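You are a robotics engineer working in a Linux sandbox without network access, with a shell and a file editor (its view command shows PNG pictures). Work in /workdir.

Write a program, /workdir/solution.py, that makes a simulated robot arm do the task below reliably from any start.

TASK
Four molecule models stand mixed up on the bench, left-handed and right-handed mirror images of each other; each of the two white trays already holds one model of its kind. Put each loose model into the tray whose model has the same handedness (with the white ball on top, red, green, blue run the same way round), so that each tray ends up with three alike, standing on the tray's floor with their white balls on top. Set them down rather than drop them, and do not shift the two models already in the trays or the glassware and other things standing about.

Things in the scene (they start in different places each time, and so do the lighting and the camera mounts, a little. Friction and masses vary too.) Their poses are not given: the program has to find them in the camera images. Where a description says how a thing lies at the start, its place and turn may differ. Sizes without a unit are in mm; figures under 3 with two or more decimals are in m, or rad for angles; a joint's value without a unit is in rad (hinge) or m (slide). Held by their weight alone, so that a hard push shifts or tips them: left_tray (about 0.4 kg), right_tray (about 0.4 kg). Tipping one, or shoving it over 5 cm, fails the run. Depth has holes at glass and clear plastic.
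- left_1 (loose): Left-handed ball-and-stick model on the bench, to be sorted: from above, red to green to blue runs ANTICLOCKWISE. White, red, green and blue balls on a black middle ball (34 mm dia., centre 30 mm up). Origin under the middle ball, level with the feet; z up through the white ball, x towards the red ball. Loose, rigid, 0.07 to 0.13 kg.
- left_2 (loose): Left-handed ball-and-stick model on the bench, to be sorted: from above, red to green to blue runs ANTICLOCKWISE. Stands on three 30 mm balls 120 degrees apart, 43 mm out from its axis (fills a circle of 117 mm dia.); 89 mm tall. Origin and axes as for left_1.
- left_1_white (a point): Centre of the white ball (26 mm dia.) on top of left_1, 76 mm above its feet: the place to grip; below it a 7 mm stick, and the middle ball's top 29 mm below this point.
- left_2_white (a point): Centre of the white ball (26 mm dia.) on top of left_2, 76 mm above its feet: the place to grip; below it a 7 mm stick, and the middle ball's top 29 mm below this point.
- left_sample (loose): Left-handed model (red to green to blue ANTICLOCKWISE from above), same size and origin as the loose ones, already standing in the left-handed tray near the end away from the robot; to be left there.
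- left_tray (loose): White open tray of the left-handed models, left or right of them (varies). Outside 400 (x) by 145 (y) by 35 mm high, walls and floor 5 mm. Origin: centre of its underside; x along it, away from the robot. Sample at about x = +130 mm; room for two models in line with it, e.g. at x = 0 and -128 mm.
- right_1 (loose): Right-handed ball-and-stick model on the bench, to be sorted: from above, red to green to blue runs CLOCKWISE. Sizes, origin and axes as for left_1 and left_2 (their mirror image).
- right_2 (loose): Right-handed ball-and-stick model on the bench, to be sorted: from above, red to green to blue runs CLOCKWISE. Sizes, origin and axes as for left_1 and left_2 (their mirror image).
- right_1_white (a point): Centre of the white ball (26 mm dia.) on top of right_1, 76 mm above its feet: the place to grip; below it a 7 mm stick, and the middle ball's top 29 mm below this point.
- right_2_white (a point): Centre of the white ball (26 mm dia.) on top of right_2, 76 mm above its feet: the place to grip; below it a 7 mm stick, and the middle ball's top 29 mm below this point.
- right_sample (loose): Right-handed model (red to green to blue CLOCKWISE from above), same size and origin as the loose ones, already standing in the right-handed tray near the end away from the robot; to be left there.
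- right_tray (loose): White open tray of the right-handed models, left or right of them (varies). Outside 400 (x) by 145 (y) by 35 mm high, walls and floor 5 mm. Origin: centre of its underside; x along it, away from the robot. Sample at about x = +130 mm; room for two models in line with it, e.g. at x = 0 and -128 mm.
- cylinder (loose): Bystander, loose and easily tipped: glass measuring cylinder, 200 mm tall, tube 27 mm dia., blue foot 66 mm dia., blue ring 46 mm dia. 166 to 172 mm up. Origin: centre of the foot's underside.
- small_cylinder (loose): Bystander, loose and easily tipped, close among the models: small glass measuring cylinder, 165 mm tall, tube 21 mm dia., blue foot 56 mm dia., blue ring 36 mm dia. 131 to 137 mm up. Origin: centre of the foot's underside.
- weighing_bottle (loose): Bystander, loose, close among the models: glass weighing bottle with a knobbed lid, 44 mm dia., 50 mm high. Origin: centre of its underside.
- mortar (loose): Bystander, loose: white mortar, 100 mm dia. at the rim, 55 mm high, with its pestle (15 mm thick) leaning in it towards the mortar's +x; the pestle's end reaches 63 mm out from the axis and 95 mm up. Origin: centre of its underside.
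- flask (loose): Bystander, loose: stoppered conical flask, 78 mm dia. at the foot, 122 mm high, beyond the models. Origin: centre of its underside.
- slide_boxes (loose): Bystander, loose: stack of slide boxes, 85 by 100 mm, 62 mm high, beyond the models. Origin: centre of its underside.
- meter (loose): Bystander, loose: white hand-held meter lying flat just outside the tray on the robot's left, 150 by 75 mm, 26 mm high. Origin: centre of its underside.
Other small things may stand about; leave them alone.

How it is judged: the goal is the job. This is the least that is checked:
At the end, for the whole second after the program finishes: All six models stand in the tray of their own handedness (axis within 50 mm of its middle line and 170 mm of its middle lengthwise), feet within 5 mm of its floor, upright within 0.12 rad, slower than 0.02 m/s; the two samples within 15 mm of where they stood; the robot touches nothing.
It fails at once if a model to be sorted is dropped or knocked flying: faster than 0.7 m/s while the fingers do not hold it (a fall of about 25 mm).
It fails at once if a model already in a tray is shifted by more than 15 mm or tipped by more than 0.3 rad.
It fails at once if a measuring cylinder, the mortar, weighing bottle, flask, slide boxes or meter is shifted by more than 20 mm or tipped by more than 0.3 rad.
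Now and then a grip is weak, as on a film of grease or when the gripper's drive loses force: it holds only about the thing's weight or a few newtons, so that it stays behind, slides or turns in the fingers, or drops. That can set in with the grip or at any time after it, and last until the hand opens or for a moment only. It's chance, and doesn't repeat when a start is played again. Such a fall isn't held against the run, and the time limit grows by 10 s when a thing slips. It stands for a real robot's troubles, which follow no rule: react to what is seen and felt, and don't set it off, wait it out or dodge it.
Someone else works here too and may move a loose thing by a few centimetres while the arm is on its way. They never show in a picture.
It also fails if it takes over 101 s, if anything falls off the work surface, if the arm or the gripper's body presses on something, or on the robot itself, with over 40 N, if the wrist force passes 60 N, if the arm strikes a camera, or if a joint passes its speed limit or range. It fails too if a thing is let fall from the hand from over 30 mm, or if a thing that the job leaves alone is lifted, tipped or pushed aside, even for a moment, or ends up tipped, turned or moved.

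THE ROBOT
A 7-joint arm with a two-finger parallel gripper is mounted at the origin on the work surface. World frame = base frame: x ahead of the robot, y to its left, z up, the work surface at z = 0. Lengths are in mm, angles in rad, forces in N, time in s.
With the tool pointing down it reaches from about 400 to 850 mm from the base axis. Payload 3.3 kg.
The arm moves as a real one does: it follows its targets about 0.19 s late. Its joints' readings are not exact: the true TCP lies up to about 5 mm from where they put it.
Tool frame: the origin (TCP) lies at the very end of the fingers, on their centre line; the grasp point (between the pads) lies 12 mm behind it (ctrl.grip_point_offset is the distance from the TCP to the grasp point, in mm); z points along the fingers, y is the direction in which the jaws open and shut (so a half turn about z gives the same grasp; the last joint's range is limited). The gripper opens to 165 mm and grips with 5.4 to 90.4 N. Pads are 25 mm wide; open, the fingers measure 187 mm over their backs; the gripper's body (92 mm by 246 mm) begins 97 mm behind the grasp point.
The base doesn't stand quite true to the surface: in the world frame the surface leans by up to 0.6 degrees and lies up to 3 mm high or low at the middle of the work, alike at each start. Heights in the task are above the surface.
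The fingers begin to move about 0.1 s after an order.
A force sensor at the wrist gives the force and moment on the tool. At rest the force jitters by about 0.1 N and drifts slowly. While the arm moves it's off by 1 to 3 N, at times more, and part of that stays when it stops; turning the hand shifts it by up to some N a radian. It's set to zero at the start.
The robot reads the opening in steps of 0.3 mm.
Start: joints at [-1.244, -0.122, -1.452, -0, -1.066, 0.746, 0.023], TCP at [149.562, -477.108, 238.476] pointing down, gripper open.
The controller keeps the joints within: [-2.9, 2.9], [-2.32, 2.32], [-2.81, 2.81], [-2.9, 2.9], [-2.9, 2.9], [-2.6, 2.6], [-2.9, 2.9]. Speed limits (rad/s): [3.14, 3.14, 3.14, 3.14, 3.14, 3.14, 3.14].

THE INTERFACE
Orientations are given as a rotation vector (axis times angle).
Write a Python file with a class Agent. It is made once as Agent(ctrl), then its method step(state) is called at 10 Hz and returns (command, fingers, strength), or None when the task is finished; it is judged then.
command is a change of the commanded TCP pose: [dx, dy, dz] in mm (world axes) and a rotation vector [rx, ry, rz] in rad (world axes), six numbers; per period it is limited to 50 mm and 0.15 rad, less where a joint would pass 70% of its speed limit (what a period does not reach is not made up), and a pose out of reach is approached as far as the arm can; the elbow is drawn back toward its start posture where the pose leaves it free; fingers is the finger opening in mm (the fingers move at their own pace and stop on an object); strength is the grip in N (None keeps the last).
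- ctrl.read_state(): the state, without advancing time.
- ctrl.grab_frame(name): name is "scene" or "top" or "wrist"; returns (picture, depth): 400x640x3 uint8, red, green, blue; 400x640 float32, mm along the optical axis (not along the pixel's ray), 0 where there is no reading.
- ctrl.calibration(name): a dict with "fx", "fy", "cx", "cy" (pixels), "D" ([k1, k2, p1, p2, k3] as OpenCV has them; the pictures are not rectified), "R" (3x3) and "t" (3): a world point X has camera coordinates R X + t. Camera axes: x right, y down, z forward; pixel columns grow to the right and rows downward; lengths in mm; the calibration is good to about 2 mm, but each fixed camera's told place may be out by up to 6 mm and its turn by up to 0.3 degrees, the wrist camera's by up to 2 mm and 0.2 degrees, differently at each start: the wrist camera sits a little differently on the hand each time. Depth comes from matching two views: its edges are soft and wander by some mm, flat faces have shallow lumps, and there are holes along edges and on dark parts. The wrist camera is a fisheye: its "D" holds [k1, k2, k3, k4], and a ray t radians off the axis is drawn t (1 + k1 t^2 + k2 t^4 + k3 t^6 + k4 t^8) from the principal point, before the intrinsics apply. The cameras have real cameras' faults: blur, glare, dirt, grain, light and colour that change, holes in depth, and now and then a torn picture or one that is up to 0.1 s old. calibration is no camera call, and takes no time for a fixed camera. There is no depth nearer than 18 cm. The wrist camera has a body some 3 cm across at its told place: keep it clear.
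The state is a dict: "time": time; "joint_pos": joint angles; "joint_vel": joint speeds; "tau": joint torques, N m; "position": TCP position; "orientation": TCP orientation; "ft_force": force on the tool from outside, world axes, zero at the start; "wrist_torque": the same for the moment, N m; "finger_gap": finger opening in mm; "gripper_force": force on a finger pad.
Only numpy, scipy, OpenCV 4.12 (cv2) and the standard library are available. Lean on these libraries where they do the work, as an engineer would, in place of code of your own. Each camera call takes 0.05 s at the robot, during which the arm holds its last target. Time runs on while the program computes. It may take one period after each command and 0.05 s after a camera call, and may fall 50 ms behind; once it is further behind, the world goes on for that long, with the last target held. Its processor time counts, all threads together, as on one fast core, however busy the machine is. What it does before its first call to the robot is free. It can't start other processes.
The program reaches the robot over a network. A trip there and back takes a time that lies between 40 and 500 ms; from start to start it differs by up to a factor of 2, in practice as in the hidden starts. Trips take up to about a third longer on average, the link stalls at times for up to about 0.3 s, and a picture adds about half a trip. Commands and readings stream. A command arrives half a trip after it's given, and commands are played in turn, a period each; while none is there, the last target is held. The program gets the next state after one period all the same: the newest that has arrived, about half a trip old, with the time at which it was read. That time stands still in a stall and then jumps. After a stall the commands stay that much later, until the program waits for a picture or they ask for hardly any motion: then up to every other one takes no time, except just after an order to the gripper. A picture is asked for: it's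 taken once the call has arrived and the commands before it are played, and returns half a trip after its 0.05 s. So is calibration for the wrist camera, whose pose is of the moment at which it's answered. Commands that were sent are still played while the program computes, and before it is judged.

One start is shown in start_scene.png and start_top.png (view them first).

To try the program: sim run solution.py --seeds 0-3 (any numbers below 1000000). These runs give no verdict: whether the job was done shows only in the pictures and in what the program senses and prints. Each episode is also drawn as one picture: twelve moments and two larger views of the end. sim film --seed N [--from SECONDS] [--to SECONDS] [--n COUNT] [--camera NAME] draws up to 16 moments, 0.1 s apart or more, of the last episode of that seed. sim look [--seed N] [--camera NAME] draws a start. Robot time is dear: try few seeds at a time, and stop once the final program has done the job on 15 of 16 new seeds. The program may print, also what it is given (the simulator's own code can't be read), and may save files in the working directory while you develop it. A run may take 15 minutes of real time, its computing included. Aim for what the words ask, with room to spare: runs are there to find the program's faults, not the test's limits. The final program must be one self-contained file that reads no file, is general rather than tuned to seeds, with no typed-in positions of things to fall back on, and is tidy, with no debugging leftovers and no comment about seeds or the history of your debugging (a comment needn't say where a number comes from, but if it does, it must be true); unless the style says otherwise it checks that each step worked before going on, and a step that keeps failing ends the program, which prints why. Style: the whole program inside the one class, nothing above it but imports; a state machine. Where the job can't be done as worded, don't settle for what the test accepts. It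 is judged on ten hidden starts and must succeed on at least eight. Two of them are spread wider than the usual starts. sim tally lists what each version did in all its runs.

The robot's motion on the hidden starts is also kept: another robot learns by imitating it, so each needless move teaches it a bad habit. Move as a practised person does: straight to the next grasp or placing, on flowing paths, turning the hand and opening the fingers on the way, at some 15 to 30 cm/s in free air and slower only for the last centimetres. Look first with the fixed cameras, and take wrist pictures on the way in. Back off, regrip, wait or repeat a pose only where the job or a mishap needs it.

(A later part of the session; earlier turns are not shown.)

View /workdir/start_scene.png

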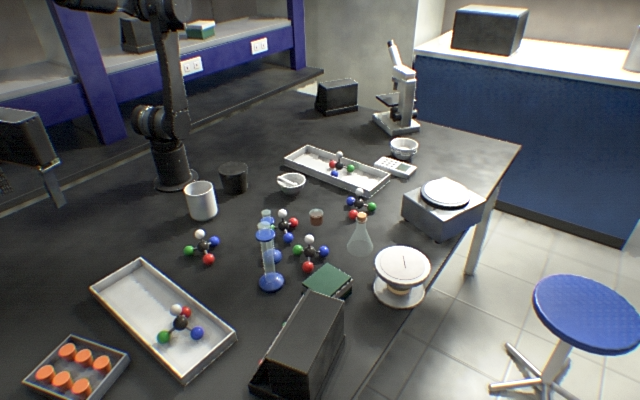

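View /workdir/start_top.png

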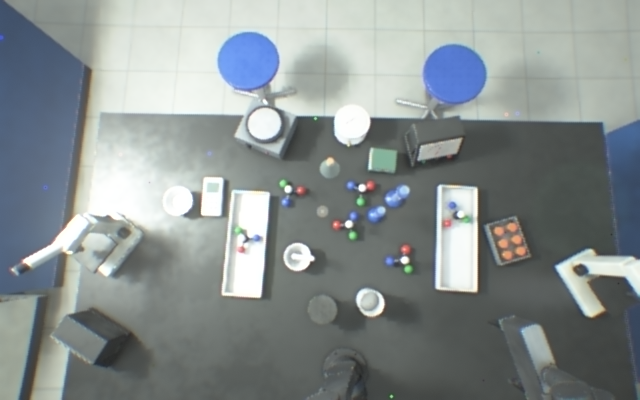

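```bash
cd /workdir; cat > solution.py <<'E'
from collections import deque
from itertools import permutations
from types import SimpleNamespace

import cv2
import numpy as np
from scipy import ndimage, optimize
from scipy.spatial import ConvexHull
from scipy.spatial.transform import Rotation


class Agent:
    """Sorts molecule models into the tray whose sample has the same handedness.

    A state machine; each state is a method `state_...`:

        survey -> choose -> approach -> descend -> grip -> carry -> lower -> release
                    ^  \\-> verify -> done                                       |
                    +-----------------------------------------------------------+

    A model that is missed, lost or not where it should be leads to `search`.

    Positions are in mm in the bench frame: x and y as the top camera sees them, z above
    the surface. Wrist pictures tie that frame to the robot's (`lean` and `bias`).
    A model's `hand` is +1 if red, green, blue run anticlockwise from above, else -1.
    """

    # The things
    FOOT_OUT, FOOT_R = 43.0, 15.0
    MIDDLE_Z, MIDDLE_R = 30.0, 17.0
    WHITE_Z, WHITE_R = 76.0, 13.0
    TRAY_HALF, TRAY_HEIGHT, TRAY_WALL = np.array([200.0, 72.5]), 35.0, 5.0
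    CYLINDERS = (dict(height=200.0, tube=13.5, foot=33.0, ring=23.0, ring_z=169.0),
                 dict(height=165.0, tube=10.5, foot=28.0, ring=18.0, ring_z=134.0))
    LOW_GLASS_HEIGHT = 55.0
    ARM_ABOVE = 215.0               # anything seen higher than this may be the robot

    # The hand: boxes (low corner, high corner) in the tool frame, and what it hides from
    # the wrist camera (pixels)
    BODY = ((-46, -123, -300), (46, 123, -108))
    BRACKET = ((-66, -25, -300), (-46, 25, -108))
    PAD_HALF, FINGER_THICK = 12.5, 11.0
    HIDDEN = ((0, 226), (315, 226), (315, 176), (378, 176), (378, 226), (639, 226),
              (639, 399), (0, 399))
    LOOK_OFFSETS = ((70, 0), (42, -42), (0, -70))   # tool x, y: bring a model into view
    LOOK_HEIGHT = 150.0
    OPEN, STRENGTH = 66.0, 15.0

    # Motion
    PERIOD = 0.1
    SPEED, ACCELERATION, CREEP = 280.0, 700.0, 14.0
    TURN_LENGTH = 190.0             # a radian of turn counts as this much path
    HEADROOM = 25.0
    REACH = (380.0, 835.0)
    MAX_TWIST = 2.2                 # of the hand against the direction the arm points in
    TOUCH, BUMP = 3.0, 12.0
    MAX_MISHAPS = 4

    # Vision
    SURE = 1.25                     # match score above which a model counts as seen
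    AREA = SimpleNamespace(origin=np.array([200.0, -660.0]), step=3.0, shape=(250, 440))
    RELIEF = SimpleNamespace(origin=np.array([-60.0, -780.0]), step=3.0, shape=(380, 520))

    def __init__(self, ctrl):
        cv2.setNumThreads(1)
        self.ctrl = ctrl
        self.current = self.state_survey
        self.ticks = 0
        self.sensed = None
        self.history = deque(maxlen=12)
        self.path = deque()
        self.goal = self.turn = None        # commanded pose, robot frame
        self.fingers = self.OPEN
        self.lean, self.bias = np.eye(3), np.zeros(3)
        self.cameras = {}
        self.picture_age = 0.0
        self.models, self.trays, self.cylinders = [], [], []
        self.clutter = np.empty((0, 3))
        self.job = None

    def step(self, state):
        self.sense(state)
        while self.current is not None:
            command = self.current()
            if command is not None:
                self.ticks += 1
                return command, self.fingers, self.STRENGTH
        return None

    # ------------------------------------------------------------------ states
    # A state returns this period's command, or None after entering another state.

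    def enter(self, state, path=()):
        self.current, self.path, self.ticks = state, deque(path), 0

    def finish(self, message):
        print(message)
        self.enter(None)

    def mishap(self, why):
        """Go and look for the job's model, unless it has failed too often."""
        model = self.job.model
        model.mishaps += 1
        if model.mishaps > self.MAX_MISHAPS:
            return self.finish(f"Giving up after {model.mishaps} tries on one model: {why}.")
        print(f"{self.sensed['time']:.1f} s: {why}; looking again.")
        self.fingers = self.OPEN
        return self.enter(self.state_search, self.route(*self.vantage(model)))

    def state_survey(self):
        """Find everything with the fixed cameras."""
        for _ in range(4):
            trouble = self.survey()
            if trouble is None:
                self.sense(self.ctrl.read_state())
                self.goal = np.array(self.sensed['position'])
                self.turn = Rotation.from_rotvec(self.sensed['orientation'])
                return self.enter(self.state_choose)
        return self.finish(f"Giving up: {trouble}.")

    def state_choose(self):
        """Start on the model that makes the whole remaining way shortest."""
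        waiting = [m for m in self.models if not self.is_sorted(m)]
        if not waiting:
            return self.enter(self.state_verify, self.timed(self.line(self.tcp() + [0, 0, 80])))

        def way(order):
            stops = [p for m in order for p in (m.pos[:2], self.tray_for(m).xy)]
            return np.linalg.norm(np.diff([self.tcp()[:2]] + stops, axis=0), axis=1).sum()

        self.job = self.plan(min(permutations(waiting), key=way)[0])
        if self.job.trouble:
            return self.finish(f"Giving up: {self.job.trouble}.")
        return self.enter(self.state_approach, self.route(self.job.look, self.job.turn, slow=True))

    def state_approach(self):
        """Fly towards the model and take a wrist picture just short of it."""
        if self.path:
            return self.follow()
        if not self.sight(self.job.model, 75):
            return self.mishap("the model is not to be seen where it stood")
        if self.clearance(self.grasp_point(), self.job.turn) < min(self.job.room, 14) - 3:
            return self.replan()
        return self.reach()

    def replan(self):
        self.job = self.plan(self.job.model)
        if self.job.trouble:
            return self.finish(f"Giving up: {self.job.trouble}.")
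        return self.reach()

    def reach(self):
        self.job.free_force = self.sensed['ft_force']
        return self.enter(self.state_descend,
                          self.route(self.grasp_point(), self.job.turn, drop=45, slow=True))

    def state_descend(self):
        """Bring the open fingers down either side of the white ball."""
        if np.linalg.norm(self.sensed['ft_force'] - self.job.free_force) > self.BUMP:
            self.enter(self.state_recoil, self.back_off())
        return self.follow() if self.path else self.enter(self.state_grip)

    def state_recoil(self):
        return self.follow() if self.path else self.mishap("the fingers met something")

    def state_grip(self):
        """Close, and go on once the fingers stand still on the ball."""
        self.fingers = 0.0
        gap, job = self.sensed['finger_gap'], self.job
        if abs(gap - 2 * self.WHITE_R) < 4 and abs(gap - self.history[-2]['finger_gap']) < 1:
            job.hang = job.turn.inv().apply(self.outline(job.model) - self.tcp())
            return self.enter(self.state_carry, self.route_to_slot())
        if not self.holding() or self.ticks > 20:
            return self.mishap("the fingers did not close on the white ball")
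        return self.follow()

    def state_carry(self):
        """Carry the model to above its place and check the tray on the way in."""
        if not self.holding():
            return self.lost()
        if self.path:
            return self.follow()
        if self.check_tray():
            return self.enter(self.state_carry, self.route_to_slot())
        self.job.free_force = self.sensed['ft_force']
        down = self.place_point()
        path = self.timed(self.line(down + [0, 0, 2]), slow=True)
        creep = np.arange(2, -10, -self.CREEP * self.PERIOD)[1:]
        return self.enter(self.state_lower, path + [(down + [0, 0, z], self.turn) for z in creep])

    def lost(self):
        held = [s for s in self.history if s['finger_gap'] > 2 * self.WHITE_R - 4]
        last = held[-1] if held else self.history[0]
        self.job.model.pos = np.r_[self.to_bench(last['position'])[:2], 0.0]
        return self.mishap("the model slipped from the fingers")

    def state_lower(self):
        """Go down until the feet are felt to touch the tray's floor."""
        if not self.holding():
            return self.lost()
        job, here = self.job, self.to_bench(self.sensed['position'])
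        push = self.sensed['ft_force'][2] - job.free_force[2]
        near = here[2] - self.place_point()[2] < 16
        if near and push > self.TOUCH:
            job.model.pos, job.model.rot = job.slot, job.spin * job.model.rot
            return self.enter(self.state_release, [(np.r_[self.tcp()[:2], here[2]], self.turn)])
        if push > self.BUMP or not self.path:
            job.model.mishaps += 1
            if job.model.mishaps > self.MAX_MISHAPS:
                return self.finish("Giving up: the model does not come down on the tray's floor.")
            print(f"{self.sensed['time']:.1f} s: the feet did not meet the floor; trying again.")
            return self.enter(self.state_carry, self.back_off())
        return self.follow()

    def state_release(self):
        """Open, and leave once the fingers are off the ball."""
        self.fingers = self.OPEN
        if self.sensed['finger_gap'] > 2 * self.WHITE_R + 5:
            return self.enter(self.state_choose)
        if self.ticks > 30:
            return self.finish("Giving up: the fingers do not open.")
        return self.follow()

    def state_search(self):
        """Look for a mislaid model from where the hand does not hide it."""
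        if self.path:
            return self.follow()
        model = self.job.model
        if not self.sight(model, 160):
            return self.mishap("the model cannot be found")
        if self.is_sorted(model):
            return self.enter(self.state_choose)
        return self.replan()

    def state_verify(self):
        """With the hand clear, see that every model stands where it was put."""
        if self.path:
            return self.follow()
        views = [self.look(name) for name in ('top', 'scene', 'wrist')]
        for model in self.models:
            if model.sample or any(self.refind(model, [v], 20).score > 1.0 for v in views):
                continue
            self.job = SimpleNamespace(model=model)
            return self.mishap("a model is not seen standing where it was put")
        return self.finish(f"Done at {self.sensed['time']:.1f} s: three alike in each tray.")

    # ------------------------------------------------------------------ the robot

    def sense(self, state):
        self.sensed = state
        if not self.history or state['time'] > self.history[-1]['time']:
            self.history.append(state)

    def holding(self):
        return self.sensed['finger_gap'] > 1.3 * self.WHITE_R

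    def to_bench(self, position):
        return self.lean.T @ (position - self.bias)

    def tcp(self):
        return self.to_bench(self.goal)

    def follow(self):
        """The command for the path's next pose; with none left, hold still."""
        if not self.path:
            return np.zeros(6)
        position, turn = self.path.popleft()
        goal = self.lean @ position + self.bias
        command = np.r_[goal - self.goal, (turn * self.turn.inv()).as_rotvec()]
        self.goal, self.turn = goal, turn
        return command

    @staticmethod
    def about_z(angle):
        return Rotation.from_rotvec(np.multiply.outer(angle, [0, 0, 1.0]))

    def pointing_down(self, yaw):
        """Tool orientation with the wrist camera on the side that `yaw` points to."""
        return self.about_z(yaw) * Rotation.from_rotvec([0, np.pi, 0])

    @staticmethod
    def heading(rotation, axis=(1.0, 0, 0)):
        x, y, _ = rotation.apply(axis)
        return np.arctan2(y, x)

    def hand_boxes(self, gap):
        half = gap / 2 + self.FINGER_THICK
        fingers = ((-self.PAD_HALF, -half, self.BODY[1][2]), (self.PAD_HALF, half, 0))
        return np.array([fingers, self.BODY, self.BRACKET], float)

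    # ------------------------------------------------------------------ paths

    def line(self, end):
        return np.c_[np.linspace(self.tcp(), end, 60), np.zeros(60)]

    def back_off(self):
        """Straight up from where the hand really is."""
        here = self.to_bench(self.sensed['position'])
        first = self.tcp() + np.clip(here - self.tcp(), -28, 28)
        return [(first, self.turn)] + [(here + [0, 0, z], self.turn) for z in (8, 18, 26, 30, 30, 30)]

    def route(self, end, turn, hang=None, drop=0.0, slow=False):
        """A flowing path to a pose, round or over whatever is in the way.

        `hang` outlines a held model in the tool frame; the last `drop` mm come straight down.
        """
        start = self.tcp()
        swing = (turn * self.turn.inv()).as_rotvec()
        chord = (end - start)[:2]
        span = np.linalg.norm(chord)
        u = np.linspace(0, 1, int(max(span, 130 * np.linalg.norm(swing)) / 8) + 3)

        under = [[x, y, hi[2]] for lo, hi in self.hand_boxes(self.OPEN)
                 for x in np.linspace(lo[0], hi[0], int((hi[0] - lo[0]) / 25) + 2)
                 for y in np.linspace(lo[1], hi[1], int((hi[1] - lo[1]) / 25) + 2)]
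        points = np.array(under) if hang is None else np.vstack([under, hang])
        turns = (Rotation.from_rotvec(np.outer(u, swing)) * self.turn).as_matrix()
        points = np.einsum('nij,kj->nki', turns, points)
        tight, wide = self.reliefs(None if hang is None else self.job.model)
        near_end = (np.minimum(u, 1 - u) * (len(u) - 1) < 2.5)[:, None]

        options = []
        for bulge in (0, 0.1, -0.1, 0.2, -0.2, 0.32, -0.32) if span > 100 else (0,):
            xy = start[:2] + np.outer(u, chord) + np.outer(bulge * np.sin(np.pi * u), [-chord[1], chord[0]])
            cell = self.cell(self.RELIEF, xy[:, None] + points[..., :2])
            below = np.where(near_end, tight[cell], wide[cell])
            need = (below - points[..., 2]).max(1) + self.HEADROOM
            need[0] = max(need[0], start[2] + (0 if hang is None else 35))
            need[-1] = max(need[-1], end[2] + drop)
            line = np.vstack([np.r_[start, 0], np.c_[xy, self.arch(u, need), u], np.r_[end, 1]])
            cost = np.linalg.norm(np.diff(line[:, :3], axis=0), axis=1).sum()
            radius = np.linalg.norm(xy, axis=1)
            cost += 10 * np.abs(radius - np.clip(radius, *self.REACH)).max()
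            if hang is not None:    # rather carry it past things than over them
                cost += 2 * span * np.mean(tight[cell][:, len(under):].max(1) > self.TRAY_HEIGHT + 10)
            options.append((cost, line))
        return self.timed(min(options, key=lambda o: o[0])[1], swing, slow)

    @staticmethod
    def arch(u, need):
        """The lowest profile without dips that stays above `need`."""
        base = need.min() - 1
        hull = ConvexHull(np.vstack([np.c_[u, need], [[0, base], [1, base]]]))
        top = np.sort(hull.vertices[hull.vertices < len(u)])
        return np.interp(u, u[top], need[top])

    def timed(self, line, swing=(0.0, 0.0, 0.0), slow=False):
        """Round the corners of a line of (x, y, z, share of `swing`); one pose a period."""
        def sample(at, along, values):
            return np.column_stack([np.interp(at, along, column) for column in values.T])

        def lengths(points):
            return np.r_[0, np.cumsum(np.linalg.norm(np.diff(points, axis=0), axis=1) + 1e-6)]

        scale = np.array([1, 1, 1, self.TURN_LENGTH * np.linalg.norm(swing) + 1e-3])
        s = lengths(line * scale)
        points = sample(np.linspace(0, s[-1], int(s[-1] / 2) + 5), s, line * scale)
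        half = min(20, len(points) // 3)
        padded = np.pad(points, ((half, half), (0, 0)), 'reflect', reflect_type='odd')
        points = ndimage.uniform_filter1d(padded, 2 * half + 1, axis=0)[half:-half]

        s = lengths(points)
        bend = np.linalg.norm(np.gradient(np.gradient(points, s, axis=0), s, axis=0), axis=1)
        speed = np.minimum(self.SPEED, np.sqrt(1.5 * self.ACCELERATION / (bend + 1e-9)))
        if slow:
            speed = np.minimum(speed, 22 + 5 * (s[-1] - s))
        speed[[0, -1]] = 0
        gain = 2 * self.ACCELERATION * s
        speed = np.sqrt(np.maximum(0, np.minimum(
            np.minimum.accumulate(speed ** 2 - gain) + gain,
            np.minimum.accumulate((speed ** 2 + gain)[::-1])[::-1] - gain)))
        t = np.r_[0, np.cumsum(2 * np.diff(s) / (speed[1:] + speed[:-1] + 1e-3))]
        poses = sample(np.linspace(0, t[-1], int(t[-1] / self.PERIOD) + 2)[1:], t, points) / scale
        turns = Rotation.from_rotvec(np.outer(poses[:, 3], swing)) * self.turn
        return list(zip(poses[:, :3], turns))

    def route_to_slot(self):
        job = self.job
        return self.route(self.place_point() + [0, 0, 40], job.spin * job.turn, job.hang, drop=30)

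    # ------------------------------------------------------------------ planning

    def tray_for(self, model):
        return next(t for t in self.trays if t.hand == model.hand)

    def in_tray(self, tray, xy, margin=0.0):
        local = (xy - tray.xy) @ self.about_z(tray.yaw).as_matrix()[:2, :2]
        return (np.abs(local) < self.TRAY_HALF + margin).all(-1)

    def floor_at(self, xy):
        return self.TRAY_WALL * sum((self.in_tray(t, xy) for t in self.trays), np.zeros(xy.shape[:-1]))

    def is_sorted(self, model):
        upright = model.rot.as_matrix()[2, 2] > 0.99
        return model.sample or (upright and self.in_tray(self.tray_for(model), model.pos[:2], -30))

    def feet(self, yaw, hand=1):
        """Offsets (x, y) of the red, green and blue ball from a standing model's axis."""
        angles = np.add.outer(yaw, hand * 2 * np.pi / 3 * np.arange(3))
        return self.FOOT_OUT * np.stack([np.cos(angles), np.sin(angles)], -1)

    def balls(self, model):
        """Centres of the red, green, blue, white and black ball."""
        local = np.vstack([np.c_[self.feet(0.0, model.hand), [self.FOOT_R] * 3],
                           [[0, 0, self.WHITE_Z], [0, 0, self.MIDDLE_Z]]])
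        return model.pos + model.rot.apply(local)

    @staticmethod
    def disc_points(centre, radius, count=10):
        angles = np.linspace(0, 2 * np.pi, count, endpoint=False)
        return np.vstack([centre, centre + radius * np.c_[np.cos(angles), np.sin(angles), 0 * angles]])

    def outline(self, model, side=-1):
        """Discs that bound a model's balls from below (side -1) or from above (+1)."""
        radii = [self.FOOT_R] * 3 + [self.WHITE_R, self.MIDDLE_R]
        return np.vstack([self.disc_points(c + [0, 0, side * r], r)
                          for c, r in zip(self.balls(model), radii)])

    def rim(self, xy, yaw):
        x, y = self.TRAY_HALF - self.TRAY_WALL / 2
        side, end = np.linspace([-x, y], [x, y], 80), np.linspace([x, -y], [x, y], 30)
        return xy + np.vstack([side, -side, end, -end]) @ self.about_z(yaw).as_matrix()[:2, :2].T

    def obstacles(self, without=None):
        """Points on top of everything that stands on the bench."""
        parts = [self.clutter] + [self.outline(m, +1) for m in self.models if m is not without]
        parts += [self.disc_points(np.r_[c.xy, c.height], r, 20)
                  for c in self.cylinders for r in (c.ring, c.tube)]
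        parts += [np.insert(self.rim(t.xy, t.yaw), 2, self.TRAY_HEIGHT, axis=1) for t in self.trays]
        return np.vstack(parts)

    def reliefs(self, without):
        """Height maps of the obstacles, grown by a tight and by a wide margin."""
        points = self.obstacles(without)
        relief = np.zeros(self.RELIEF.shape, np.float32)
        np.maximum.at(relief, self.cell(self.RELIEF, points[:, :2]), points[:, 2].astype(np.float32))
        return [cv2.dilate(relief, np.uint8(self.disc(r, self.RELIEF.step) > 0)) for r in (6, 18)]

    def clearance(self, position, turn, points=None):
        """Distance from the open hand at a pose to the nearest thing but the job's model."""
        if points is None:
            points = self.obstacles(self.job.model)
        boxes = self.hand_boxes(self.OPEN)
        local = ((points - position) @ turn.as_matrix())[:, None]
        outside = np.maximum(np.maximum(boxes[:, 0] - local, local - boxes[:, 1]), 0)
        return np.sqrt((outside ** 2).sum(-1).min(initial=1e4))

    def grasp_point(self):
        return self.balls(self.job.model)[3] + self.job.turn.apply([0, 0, self.ctrl.grip_point_offset])

    def place_point(self):
        job = self.job
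        return job.slot + [0, 0, self.WHITE_Z] + (job.spin * job.turn).apply([0, 0, self.ctrl.grip_point_offset])

    def gaps(self, model, xy, yaw):
        """For poses of a model in its tray: its balls' places, and the gaps round them."""
        tray = self.tray_for(model)
        balls = xy[:, None] + np.pad(self.feet(yaw), ((0, 0), (0, 1), (0, 0)))
        local = (balls - tray.xy) @ self.about_z(tray.yaw).as_matrix()[:2, :2]
        inner = self.TRAY_HALF - self.TRAY_WALL - self.FOOT_R
        gaps = [inner - local.max(1), inner + local.min(1)]
        for other in self.models:
            if other is not model and self.in_tray(tray, other.pos[:2], 20):
                apart = np.linalg.norm(balls[:, :, None] - self.balls(other)[:, :2], axis=-1)
                gaps.append(apart.min((1, 2)) - 2 * self.FOOT_R)
        return balls, np.column_stack(gaps)

    def slots(self, model):
        """The roomiest places (xy, yaw) in the tray for the models of this kind still to come."""
        def crowding(gap):
            return np.exp(-gap / 6)

        tray = self.tray_for(model)
        x, yaw, y = np.meshgrid(np.arange(-152, 153, 4.0), np.arange(8) * np.pi / 12,
                                np.arange(-20, 21, 4.0), indexing='ij')
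        xy = tray.xy + np.c_[x.ravel(), y.ravel()] @ self.about_z(tray.yaw).as_matrix()[:2, :2].T
        yaw = tray.yaw + yaw.ravel()
        balls, gaps = self.gaps(model, xy, yaw)
        cost = crowding(gaps).sum(1) + crowding(self.REACH[1] + 15 - np.linalg.norm(xy, axis=1))
        best = [cost.argmin()]
        if any(m is not model and m.hand == model.hand and not self.is_sorted(m) for m in self.models):
            across = x.shape[2]
            short = cost.reshape(-1, across).argmin(1) + np.arange(0, len(cost), across)
            short = short[gaps[short].min(1) > 2]
            if len(short):
                spots = (balls[short] @ [1, 1j]).astype(np.complex64).T
                apart = np.min([np.abs(a[:, None] - b) for a in spots for b in spots], axis=0)
                both = cost[short, None] + cost[short] + crowding(apart - 2 * self.FOOT_R)
                best = short[list(np.unravel_index(both.argmin(), both.shape))]
        return [(xy[i], yaw[i]) for i in best if gaps[i].min() > 1]

    def plan(self, model):
        """Choose the grasp, the place to look from and the place in the tray together:
        room for the hand first, then little travel and little turning."""
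        def cramped(room):
            return 40 * max(0, 22 - room) + 400 * max(0, 7 - room)

        def nearby(position):
            return points[(np.linalg.norm(points[:, :2] - position[:2], axis=1) < 165) & (points[:, 2] > 42)]

        def yaws_at(position):
            return [y for y in range(-18, 19)
                    if abs(y * notch - np.arctan2(position[1], position[0])) < self.MAX_TWIST]

        notch = np.pi / 18
        points, here, white = self.obstacles(model), self.tcp(), self.balls(model)[3]
        below = np.array([0, 0, -self.ctrl.grip_point_offset])
        yaw_now = self.heading(self.turn, (-1.0, 0, 0))

        places = []
        for xy, yaw in self.slots(model):
            slot = np.r_[xy, self.TRAY_WALL]
            near = nearby(slot)
            rooms = {y: self.clearance(slot + [0, 0, self.WHITE_Z] + below, self.pointing_down(y * notch), near)
                     for y in yaws_at(slot)}
            for third in range(3):
                spin = (yaw + third * 2 * np.pi / 3 - self.heading(model.rot) + np.pi) % (2 * np.pi) - np.pi
                places.append((slot, spin, rooms))

        options, near = [], nearby(white)
        for y in yaws_at(white):
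            if abs(y * notch - yaw_now) > 3:
                continue
            turn = self.pointing_down(y * notch)
            room = self.clearance(white + below, turn, near)
            looks = [np.r_[white[:2], self.LOOK_HEIGHT] + turn.apply([*o, 0]) for o in self.LOOK_OFFSETS]
            ways = [np.linalg.norm(p - here) + np.linalg.norm(p - white)
                    + 8 * max(0, 28 - self.clearance(p, turn, near)) for p in looks]
            for slot, spin, rooms in places:
                room_there = rooms.get(y + round(spin / notch))
                if room_there is None or abs(spin) > 3:
                    continue
                cost = (cramped(room) + cramped(room_there) + min(ways) + 0.3 * np.linalg.norm(slot - white)
                        + 70 * (abs(y * notch - yaw_now) + abs(spin)) + 25 * abs(y * notch + spin))
                options.append((cost, room, room_there, turn, looks[np.argmin(ways)], slot, spin))
        if not options:
            return SimpleNamespace(trouble="there is no room left in the tray")
        _, room, room_there, turn, look, slot, spin = min(options, key=lambda o: o[0])
        trouble = "there is no room for the hand" if min(room, room_there) < 2 else None
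        return SimpleNamespace(model=model, turn=turn, look=look, slot=slot, spin=self.about_z(spin),
                               room=room, trouble=trouble)

    # ------------------------------------------------------------------ keeping track of things

    def survey(self):
        """Map the bench. Returns what could not be found, or None."""
        wrist, state = self.camera('wrist'), self.sensed
        wrist.t = wrist.t + wrist.R @ state['position']
        wrist.R = wrist.R @ Rotation.from_rotvec(state['orientation']).as_matrix()
        self.cameras = {'wrist': wrist, 'top': self.camera('top'), 'scene': self.camera('scene')}

        frames, times = {}, [self.ctrl.read_state()['time']]
        for name in ('top', 'scene'):
            frames[name] = self.ctrl.grab_frame(name)
            times.append(self.ctrl.read_state()['time'])
        # A camera call lasts 0.05 s and three half trips; its picture is older than the
        # state that comes with it by the 0.05 s and one of them.
        self.picture_age = 0.05 + np.clip((np.diff(times).min() - 0.05) / 3, 0.02, 0.25)
        for name, (_, depth) in frames.items():
            self.level(self.cameras[name], depth)
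        self.lean = Rotation.from_matrix([self.cameras[n].lean for n in frames]).mean().as_matrix()
        middle = self.cells(self.AREA).mean((0, 1))
        height = np.mean([self.cameras[n].plane @ [*middle, 1] for n in frames])
        self.bias = np.array([0, 0, height - self.lean[2, :2] @ middle])
        top, scene = (self.view(self.cameras[n], *frames[n]) for n in frames)

        self.trays = self.find_trays(top)
        if min(t.score for t in self.trays) < 1.5:
            return "the two trays cannot be found"

        # Shift the scene camera to agree with the top one; the truth is taken to lie between.
        maps = self.ball_maps(top, self.AREA)
        pairs = [b.pos - a.pos for a, b in self.pairs(self.find_models(maps),
                                                      self.find_models(self.ball_maps(scene, self.AREA)))]
        if pairs:
            shift = np.median(pairs, axis=0)
            scene.t = self.cameras['scene'].t = scene.t + scene.R @ shift
            self.bias += shift / 2

        self.models = self.find_models(0.65 * maps + 0.35 * self.ball_maps(scene, self.AREA))
        if min(m.score for m in self.models) < 0.9:
            return "not all six models can be found"
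        for tray, sample in zip(self.trays, self.models):
            tray.hand, sample.sample = sample.hand, True
        for model in self.models:
            fine = self.refind(model, [top], 8)
            if fine.score > self.SURE:
                model.pos, model.rot = fine.pos, fine.rot

        self.cylinders = self.find_cylinders([top, scene])
        if min(c.score for c in self.cylinders) < 0.3:
            return "the measuring cylinders cannot be found"
        self.clutter = self.find_clutter(top)
        return None

    def pairs(self, some, others):
        return [(a, b) for a in some for b in others
                if min(a.score, b.score) > self.SURE and np.linalg.norm(a.pos - b.pos) < 35]

    def register(self, view):
        """Correct `bias` by where a wrist picture shows the bench and the models at rest."""
        def shift(by):
            self.bias = self.bias + self.lean @ by
            view.t, view.points = view.t + view.R @ by, view.points - by

        here = self.tcp()[:2]
        points = view.points[::2, ::2][view.solid[::2, ::2]]
        points = points[np.linalg.norm(points[:, :2] - here, axis=1) < 170]
        heights = points[:, 2] - self.floor_at(points[:, :2])
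        heights = heights[np.abs(heights) < 14]
        if len(heights) > 200:
            shift(np.array([0, 0, np.median(heights)]))
        return shift

    def sight(self, model, radius):
        """Find a standing model with the wrist camera. A place other than the expected one
        is believed only when a second picture agrees."""
        expected = model.pos
        for _ in range(3):
            view = self.look('wrist')
            shift = self.register(view)
            found = self.refind(model, [view], radius)
            if found.score > self.SURE:
                if np.linalg.norm(found.pos - expected) < 6:
                    break
                expected = found.pos
        else:
            return False
        near = [m for m in self.models if m is not model and np.linalg.norm(m.pos - found.pos) < 260]
        offsets = [found.pos - model.pos]
        if np.linalg.norm(offsets[0]) > 6 or model.mishaps:
            offsets = [b.pos - a.pos for a, b in self.pairs(near, [self.refind(m, [view], 18) for m in near])]
        offset = np.median(offsets, axis=0) * [1, 1, 0] if offsets else np.zeros(3)
        shift(offset)
        model.pos, model.rot = found.pos - offset, found.rot
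        return True

    def check_tray(self):
        view = self.look('wrist')
        return False

    # ------------------------------------------------------------------ cameras

    def camera(self, name):
        c = self.ctrl.calibration(name)
        K = np.array([[c['fx'], 0, c['cx']], [0, c['fy'], c['cy']], [0, 0, 1]])
        D = np.asarray(c['D'], float)
        pixels = np.dstack(np.meshgrid(np.arange(0.5, 640, 2), np.arange(0.5, 400, 2)))
        lens = cv2.fisheye if name == 'wrist' else cv2
        rays = cv2.resize(lens.undistortPoints(pixels.reshape(-1, 1, 2), K, D).reshape(pixels.shape), (640, 400))
        return SimpleNamespace(fisheye=name == 'wrist', K=K, D=D, R=np.array(c['R']), t=np.array(c['t']),
                               rays=np.dstack([rays, np.ones((400, 640))]).astype(np.float32))

    @staticmethod
    def project(camera, points):
        """Pixels of bench points (cv2.projectPoints is too slow for whole grids)."""
        x, y, z = np.moveaxis((points @ camera.R.T + camera.t).astype(np.float32), -1, 0)
        if camera.fisheye:
            r = np.hypot(x, y) + 1e-6
            angle = np.arctan2(r, z)
            gain = angle * np.polyval(np.r_[camera.D[::-1], 1], angle ** 2) / r
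            x, y = x * gain, y * gain
        else:
            k1, k2, p1, p2, k3 = camera.D.tolist()
            x, y = x / z, y / z
            r2 = x * x + y * y
            gain = 1 + r2 * (k1 + r2 * (k2 + r2 * k3)) + 2 * (p1 * y + p2 * x)
            x, y = x * gain + p2 * r2, y * gain + p1 * r2
        return (np.stack([x, y], -1) * np.diag(camera.K)[:2] + camera.K[:2, 2]).astype(np.float32)

    @staticmethod
    def cloud(camera, depth):
        return cv2.transform(camera.rays * depth[..., None], np.c_[camera.R.T, -camera.R.T @ camera.t])

    def level(self, camera, depth):
        """Fit the bench's plane and restate a fixed camera's pose so that it is z = 0."""
        points = self.cloud(camera, depth)[::3, ::3].reshape(-1, 3).astype(float)
        points = points[self.inside(self.AREA, points[:, :2]) & (np.abs(points[:, 2]) < 35)]
        terms = np.c_[points[:, :2], np.ones(len(points))]
        plane = np.array([0, 0, np.median(points[:, 2])])
        for tolerance in (15, 9, 7):
            flat = np.abs(terms @ plane - points[:, 2]) < tolerance
            plane = np.linalg.lstsq(terms[flat], points[flat, 2], rcond=None)[0]
        camera.plane, camera.lean = plane, Rotation.from_rotvec([plane[1], -plane[0], 0]).as_matrix()
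        camera.R, camera.t = camera.R @ camera.lean, camera.t + camera.R[:, 2] * plane[2]

    def look(self, name):
        frame = self.ctrl.grab_frame(name)
        self.sense(self.ctrl.read_state())
        camera = self.cameras[name]
        if name != 'wrist':
            return self.view(camera, *frame)

        seen = np.ones((400, 640), np.uint8)
        cv2.fillPoly(seen, [np.array(self.HIDDEN, np.int32)], 0)
        inner = self.sensed['finger_gap'] / 2 - 3
        finger = np.array([[x, y, z] for x in (-self.PAD_HALF - 3, self.PAD_HALF)
                           for y in (inner, inner + self.FINGER_THICK + 6) for z in (0, self.BODY[1][2])])
        cv2.fillConvexPoly(seen, cv2.convexHull(self.project(camera, finger).astype(np.int32)), 0)

        moment = self.sensed['time'] - self.picture_age
        index = np.interp(moment, [s['time'] for s in self.history], np.arange(len(self.history)))
        weights = np.maximum(0, 1 - np.abs(np.arange(len(self.history)) - index))
        position = weights @ [s['position'] for s in self.history]
        turn = Rotation.from_rotvec([s['orientation'] for s in self.history]).mean(weights)
        R = camera.R @ turn.as_matrix().T
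        posed = SimpleNamespace(**{**vars(camera), 'R': R @ self.lean, 't': camera.t + R @ (self.bias - position)})
        return self.view(posed, *frame, seen)

    def view(self, camera, picture, depth, seen=None):
        """A picture with its camera, its 3-D points and how red, green, blue and white it is."""
        def against_surroundings(channel):
            coarse = np.clip(channel[::4, ::4] + 128.5, 0, 255).astype(np.uint8)
            return channel + 128 - cv2.resize(cv2.medianBlur(coarse, 15), channel.shape[::-1])

        points, solid = self.cloud(camera, depth), depth > 0
        if seen is None:
            seen = ~(solid & (points[..., 2] > self.ARM_ABOVE))
        r, g, b = cv2.split(cv2.GaussianBlur(picture.astype(np.float32), (0, 0), 0.7))
        rg, bg = against_surroundings(r - g), against_surroundings(b - g)
        seen = seen.astype(np.float32)
        colours = cv2.merge([np.minimum(rg, rg - bg) + np.minimum(bg, 0) / 2,
                             np.minimum(-rg, -bg), np.minimum(bg, bg - rg), seen])
        white = cv2.merge([np.minimum(np.minimum(r, g), b), seen])
        return SimpleNamespace(**vars(camera), points=points, solid=solid, colours=colours, white=white)

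    # ------------------------------------------------------------------ vision

    @staticmethod
    def window(centre, radius, step):
        half = int(radius / step) + 1
        return SimpleNamespace(origin=centre - half * step, step=step, shape=(2 * half + 1,) * 2)

    @staticmethod
    def cells(grid):
        return grid.origin + grid.step * np.moveaxis(np.indices(grid.shape), 0, -1)

    @staticmethod
    def cell(grid, xy):
        index = np.clip(np.rint((xy - grid.origin) / grid.step).astype(int), 0, np.array(grid.shape) - 1)
        return index[..., 0], index[..., 1]

    @staticmethod
    def inside(grid, xy):
        return ((xy > grid.origin) & (xy < grid.origin + grid.step * np.array(grid.shape))).all(-1)

    @staticmethod
    def disc(radius, step, hole=-np.inf):
        """An averaging kernel in the shape of a disc or ring."""
        half = int(radius / step) + 1
        r = step * np.hypot(*np.mgrid[-half:half + 1, -half:half + 1])
        kernel = np.clip(np.minimum(radius - r, r - hole) / step + 0.5, 0, 1)
        return (kernel / kernel.sum()).astype(np.float32)

    def from_above(self, view, image, grid, height):
        """An image redrawn on a grid that lies at the given height."""
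        points = np.dstack([self.cells(grid), np.broadcast_to(height, grid.shape)])
        return cv2.remap(image, self.project(view, points), None, cv2.INTER_LINEAR)

    @staticmethod
    def soft_mask(strength, radius, step, faintest):
        """0 to 1: whether a colour is there, judged against its strongest spot close by."""
        size = int(2 * radius / step) | 1
        peak = cv2.dilate(cv2.GaussianBlur(strength, (0, 0), 3 / step), np.ones((size, size), np.uint8))
        return np.clip(2 * strength / np.maximum(peak, faintest) - 0.3, 0, 1)

    def ball_maps(self, view, grid):
        """For each cell, how like a red, green, blue or white ball it looks at that ball's height."""
        def likeness(strength, seen, radius, faintest):
            mask = self.soft_mask(strength * seen, radius, grid.step, faintest)
            within = cv2.filter2D((mask - 0.35) * seen, -1, self.disc(radius, grid.step))
            around = cv2.filter2D(mask, -1, self.disc(radius + 10, grid.step, radius + 3))
            return (within - around / 2) / 0.65

        floor = self.floor_at(self.cells(grid))
        *colours, seen = cv2.split(self.from_above(view, view.colours, grid, floor + self.FOOT_R))
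        maps = [likeness(c, seen, self.FOOT_R, 14) for c in colours]
        white, seen = cv2.split(self.from_above(view, view.white, grid, floor + self.WHITE_Z))
        size = int(3 * self.WHITE_R / grid.step) | 1
        white = cv2.morphologyEx(white, cv2.MORPH_TOPHAT, np.ones((size, size), np.uint8))
        return np.array(maps + [np.maximum(likeness(white, seen, self.WHITE_R, 30), 0) / 2])

    def match(self, maps, grid, hand, yaws):
        """Scores [yaw, row, column] of a model standing on each cell."""
        pad = int(self.FOOT_OUT / grid.step) + 1
        padded = np.pad(maps[:3], ((0, 0), (pad, pad), (pad, pad)))
        rows, columns = grid.shape
        offsets = np.rint(self.feet(yaws, hand) / grid.step).astype(int) + pad
        return np.array([sum((m[i:i + rows, j:j + columns] for m, (i, j) in zip(padded, feet)), maps[3])
                         for feet in offsets])

    def best_model(self, scores, allowed, grid, hand, yaws):
        best = np.where(allowed, scores.max(0), -9)
        index = np.unravel_index(best.argmax(), grid.shape)
        xy = grid.origin + grid.step * np.array(index)
        yaw = yaws[scores[:, index[0], index[1]].argmax()]
        return SimpleNamespace(pos=np.r_[xy, self.floor_at(xy)], rot=self.about_z(yaw), hand=hand,
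                               score=best[index], sample=False, mishaps=0)

    def find_models(self, maps):
        """The two trays' samples (mirror images), then two loose models of each kind."""
        grid, yaws = self.AREA, np.arange(36) * np.pi / 18
        xy = self.cells(grid)
        scores = {hand: self.match(maps, grid, hand, yaws) for hand in (1, -1)}

        def best(hand, allowed):
            return self.best_model(scores[hand], allowed, grid, hand, yaws)

        first, second = (self.in_tray(t, xy, -25) for t in self.trays)
        models = max(([best(hand, first), best(-hand, second)] for hand in (1, -1)),
                     key=lambda pair: pair[0].score + pair[1].score)
        free = ~(self.in_tray(self.trays[0], xy, 15) | self.in_tray(self.trays[1], xy, 15))
        missing = [1, 1, -1, -1]
        while missing:
            models.append(max((best(hand, free) for hand in set(missing)), key=lambda m: m.score))
            missing.remove(models[-1].hand)
            free &= np.linalg.norm(xy - models[-1].pos[:2], axis=-1) > 75
        return models

    def refind(self, model, views, radius):
        """The best match for a standing model within `radius` of its last known place."""
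        found, yaws = model, np.arange(36) * np.pi / 18
        for step, reach in ((3.0, radius), (1.0, 5)):
            grid = self.window(found.pos[:2], reach + 70, step)
            xy = self.cells(grid)
            allowed = np.linalg.norm(xy - found.pos[:2], axis=-1) <= reach
            for other in self.models:
                if other is not model:
                    allowed &= np.linalg.norm(xy - other.pos[:2], axis=-1) > 55
            maps = np.mean([self.ball_maps(v, grid) for v in views], axis=0)
            found = self.best_model(self.match(maps, grid, model.hand, yaws), allowed, grid, model.hand, yaws)
            yaws = self.heading(found.rot) + np.linspace(-0.15, 0.15, 11)
        return found

    def ridges(self, view, grid):
        """Where the depth shows something thin of about a tray wall's height."""
        heights = view.points[..., 2]
        known = (view.solid & (np.abs(heights) < self.TRAY_HEIGHT + 15)).astype(np.float32)
        both = cv2.merge([np.clip(heights, 0, self.TRAY_HEIGHT) * known, known])
        both = self.from_above(view, both, grid, self.TRAY_HEIGHT - 8)
        narrow, broad = (cv2.GaussianBlur(both, (0, 0), s / grid.step) for s in (3, 10))
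        ridge = narrow[..., 0] - narrow[..., 1] * broad[..., 0] / (broad[..., 1] + 1e-3)
        return np.clip(ridge, -8, 8)

    def fit_tray(self, ridges, grid, xy, yaw):
        def misfit(pose):
            index = (self.rim(pose[:2], pose[2] / 200) - grid.origin) / grid.step
            return -ndimage.map_coordinates(ridges, index.T, order=1).mean()

        start = np.r_[xy, 200 * yaw]
        fit = optimize.minimize(misfit, start, method='Nelder-Mead', options=dict(
            initial_simplex=start + 4 * np.eye(4, 3), xatol=0.2, fatol=0.01))
        return SimpleNamespace(xy=fit.x[:2], yaw=fit.x[2] / 200, score=-fit.fun, hand=None)

    def find_trays(self, view):
        grid, yaws = self.AREA, np.linspace(-0.5, 0.5, 26)
        ridges, xy = self.ridges(view, grid), self.cells(grid)[::2, ::2]
        coarse = cv2.pyrDown(ridges)
        stencil = self.window(np.zeros(2), 215, 2 * grid.step)
        scores = []
        for yaw in yaws:
            kernel = np.zeros(stencil.shape, np.float32)
            np.add.at(kernel, self.cell(stencil, self.rim(np.zeros(2), yaw)), 1)
            scores.append(cv2.filter2D(coarse, -1, kernel, borderType=cv2.BORDER_CONSTANT))
        scores, trays = np.array(scores), []
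        for _ in range(2):
            k, i, j = np.unravel_index(scores.argmax(), scores.shape)
            trays.append(self.fit_tray(ridges, grid, xy[i, j], yaws[k]))
            scores[:, np.abs(xy[..., 1] - xy[i, j, 1]) < 3 * self.TRAY_HALF[1]] = -np.inf
        return trays

    def find_cylinders(self, views):
        """Each cylinder shows as a blue foot and a blue ring with a hole in the depth between."""
        grid = SimpleNamespace(origin=self.AREA.origin, step=4.0, shape=(188, 330))
        xy, scores = self.cells(grid), []
        for kind in self.CYLINDERS:
            parts = []
            for view in views:
                blue, hole = view.colours[..., 2].copy(), (~view.solid).astype(np.float32)
                for radius, height in ((kind['foot'], 5), (kind['ring'], kind['ring_z'])):
                    mask = self.soft_mask(self.from_above(view, blue, grid, height), radius, grid.step, 20)
                    parts.append(cv2.filter2D(mask, -1, self.disc(radius, grid.step)))
                tube = np.mean([self.from_above(view, hole, grid, f * kind['height']) for f in (0.3, 0.6, 0.95)], axis=0)
                parts.append(cv2.filter2D(tube, -1, self.disc(kind['tube'], grid.step)))
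            scores.append(np.mean(parts, axis=0))

        def assign(order):
            free, found = np.ones(grid.shape, bool), []
            for k in order:
                index = np.unravel_index((scores[k] * free).argmax(), grid.shape)
                found.append(SimpleNamespace(xy=xy[index], score=scores[k][index], **self.CYLINDERS[k]))
                free &= np.linalg.norm(xy - xy[index], axis=-1) > 52
            return found

        return max(map(assign, ((0, 1), (1, 0))), key=lambda found: sum(c.score for c in found))

    def find_clutter(self, view):
        """Points on whatever else stands about; a hole in the depth is taken for glass."""
        heights = np.where(view.solid, view.points[..., 2], 0).astype(np.float32)
        steady = np.abs(heights - cv2.medianBlur(heights, 3)) < 20
        solids = view.points[steady & (heights > 20)]
        holes = cv2.morphologyEx(np.uint8(~view.solid), cv2.MORPH_OPEN, np.ones((5, 5), np.uint8)) > 0
        eye, rays = -view.R.T @ view.t, view.rays[holes] @ view.R
        glass = eye + rays * (self.LOW_GLASS_HEIGHT / 2 - eye[2]) / rays[:, 2:]
        glass[:, 2] = self.LOW_GLASS_HEIGHT

        points = np.vstack([solids, glass])
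        xy, z = points[:, :2], points[:, 2]
        hand = np.asarray(self.sensed['position'][:2])
        along = np.clip(xy @ hand / (hand @ hand), 0, 1)
        known = (np.linalg.norm(xy - np.outer(along, hand), axis=1) < 220) & (z > self.ARM_ABOVE)
        for model in self.models:
            known |= (np.linalg.norm(xy - model.pos[:2], axis=1) < np.where(z < 45, 68, 55))
        for tray in self.trays:
            known |= self.in_tray(tray, xy, 8) & (z <= self.LOW_GLASS_HEIGHT)
        for cylinder in self.cylinders:
            known |= (np.linalg.norm(xy - cylinder.xy, axis=1) < cylinder.ring + 6) & (z < cylinder.height - 8)
        return points[self.inside(self.RELIEF, xy) & ~known]
E
cat > off.py <<'E'
from common import *
from solution import Agent
import time,sys
class C:
    grip_point_offset=11.5
    def __init__(s,d): s.d=d
    def read_state(s): return s.d['state']
    def grab_frame(s,n): return s.d[n][0]
    def calibration(s,n): return s.d[n+'_cal']
def draw(a,im,cam,k=2.5,crop=(120,330,200,510)):
    im=cv2.resize(im,None,fx=k,fy=k,interpolation=cv2.INTER_CUBIC)
    def pts(P,c):
        for p in (a.project(cam,np.asarray(P,float))+.5)*k-.5: cv2.circle(im,tuple(np.rint(p).astype(int).tolist()),1,c,-1)
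    for m in a.models: pts(a.balls(m)[:4],(255,255,0) if m.hand>0 else (0,255,255))
    for t in a.trays: pts(np.insert(a.rim(t.xy,t.yaw),2,35,axis=1)[::4],(255,0,0))
    for c in a.cylinders:
        col=(255,0,255) if c.height>180 else (0,255,0)
        pts(a.disc_points(np.r_[c.xy,c.ring_z],c.ring),col);pts(a.disc_points(np.r_[c.xy,3],c.foot),col)
    r=[int(v*k) for v in crop]
    return im[r[0]:r[1],r[2]:r[3]]
if __name__=='__main__':
  ims=[]
  for d in S:
    a=Agent(C(d));t=time.time();r=a.step(d['state']);t=time.time()-t
    print(round(t,2),np.array([m.score for m in a.models]),np.array([m.score for m in a.trays+a.cylinders]),len(a.clutter),round(a.job.room),len(a.path),
      [((m.pos[:2]-t.xy)@a.about_z(t.yaw).as_matrix()[:2,:2]).round().tolist() for m,t in zip(a.models,a.trays)],[round(a.gaps(m,s[0][None],np.array([s[1]]))[1].min()) for m in a.models[2:] for s in a.slots(m)])
    ims.append(draw(a,d['top'][0][0],a.cameras['top'],2))
  cv2.imwrite('pics/d.png',np.vstack([np.hstack(ims[i:i+3]) for i in range(0,12,3)])[...,::-1])
E
python3 off.py
```

View /workdir/pics/d.png

```text
0.65 [2.15  2.052 2.53  2.459 2.404 2.2  ] [6.384 5.764 0.952 0.931] 10601 100 17 [[127.0, 0.0], [103.0, -0.0]] [19, 19, 19, 19, 19, 19, 19, 19]
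0.6 [2.26  2.176 2.481 2.479 2.467 2.353] [6.245 5.786 0.943 0.918] 10154 24 22 [[123.0, 4.0], [101.0, 15.0]] [19, 19, 19, 19, 19, 19, 19, 19]
0.56 [2.336 2.08  2.587 2.582 2.429 2.211] [6.404 6.293 0.911 0.94 ] 9979 90 19 [[114.0, 0.0], [102.0, 9.0]] [19, 19, 19, 19, 19, 19, 19, 19]
0.53 [2.268 2.069 2.484 2.409 2.308 2.212] [6.242 5.935 0.92  0.933] 10385 100 16 [[114.0, -4.0], [107.0, -7.0]] [19, 19, 19, 19, 19, 19, 19, 19]
0.52 [2.098 2.027 2.39  2.317 2.264 1.73 ] [6.517 6.263 0.92  0.9  ] 10603 12 23 [[126.0, 3.0], [128.0, -1.0]] [19, 19, 19, 19, 19, 19, 19, 19]
0.53 [2.079 1.982 2.46  2.395 2.282 2.053] [6.619 5.669 0.921 0.94 ] 10036 88 16 [[128.0, 13.0], [107.0, -6.0]] [19, 19, 19, 19, 19, 19, 19, 19]
0.56 [2.204 1.893 2.287 2.255 2.161 2.089] [6.358 5.896 0.916 0.826] 10910 33 24 [[83.0, -2.0], [133.0, 2.0]] [19, 19, 19, 19, 19, 19, 19, 19]
0.53 [2.043 1.974 2.469 2.286 2.099 2.097] [6.44  6.122 0.93  0.749] 10889 30 28 [[128.0, 4.0], [29.0, 11.0]] [19, 19, 19, 19, 19, 19, 19, 19]
0.53 [2.145 2.336 2.478 2.466 2.382 2.311] [6.429 5.991 0.911 0.874] 10511 22 28 [[88.0, 1.0], [68.0, 11.0]] [19, 19, 19, 19, 19, 19, 19, 19]
0.57 [2.27  2.343 2.491 2.334 2.325 2.325] [6.231 6.22  0.933 0.919] 10343 100 17 [[103.0, -13.0], [119.0, 19.0]] [19, 19, 19, 19, 19, 19, 19, 19]
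0.56 [1.694 2.307 2.425 2.411 2.361 1.938] [5.468 5.748 0.853 0.825] 10536 18 29 [[89.0, 0.0], [106.0, -16.0]] [19, 19, 19, 19, 19, 19, 19, 19]
0.56 [1.188 2.088 2.346 2.268 2.265 1.861] [5.34  5.511 0.901 0.9  ] 11500 33 26 [[118.0, 6.0], [100.0, 2.0]] [19, 19, 19, 19, 19, 19, 19, 19]
```

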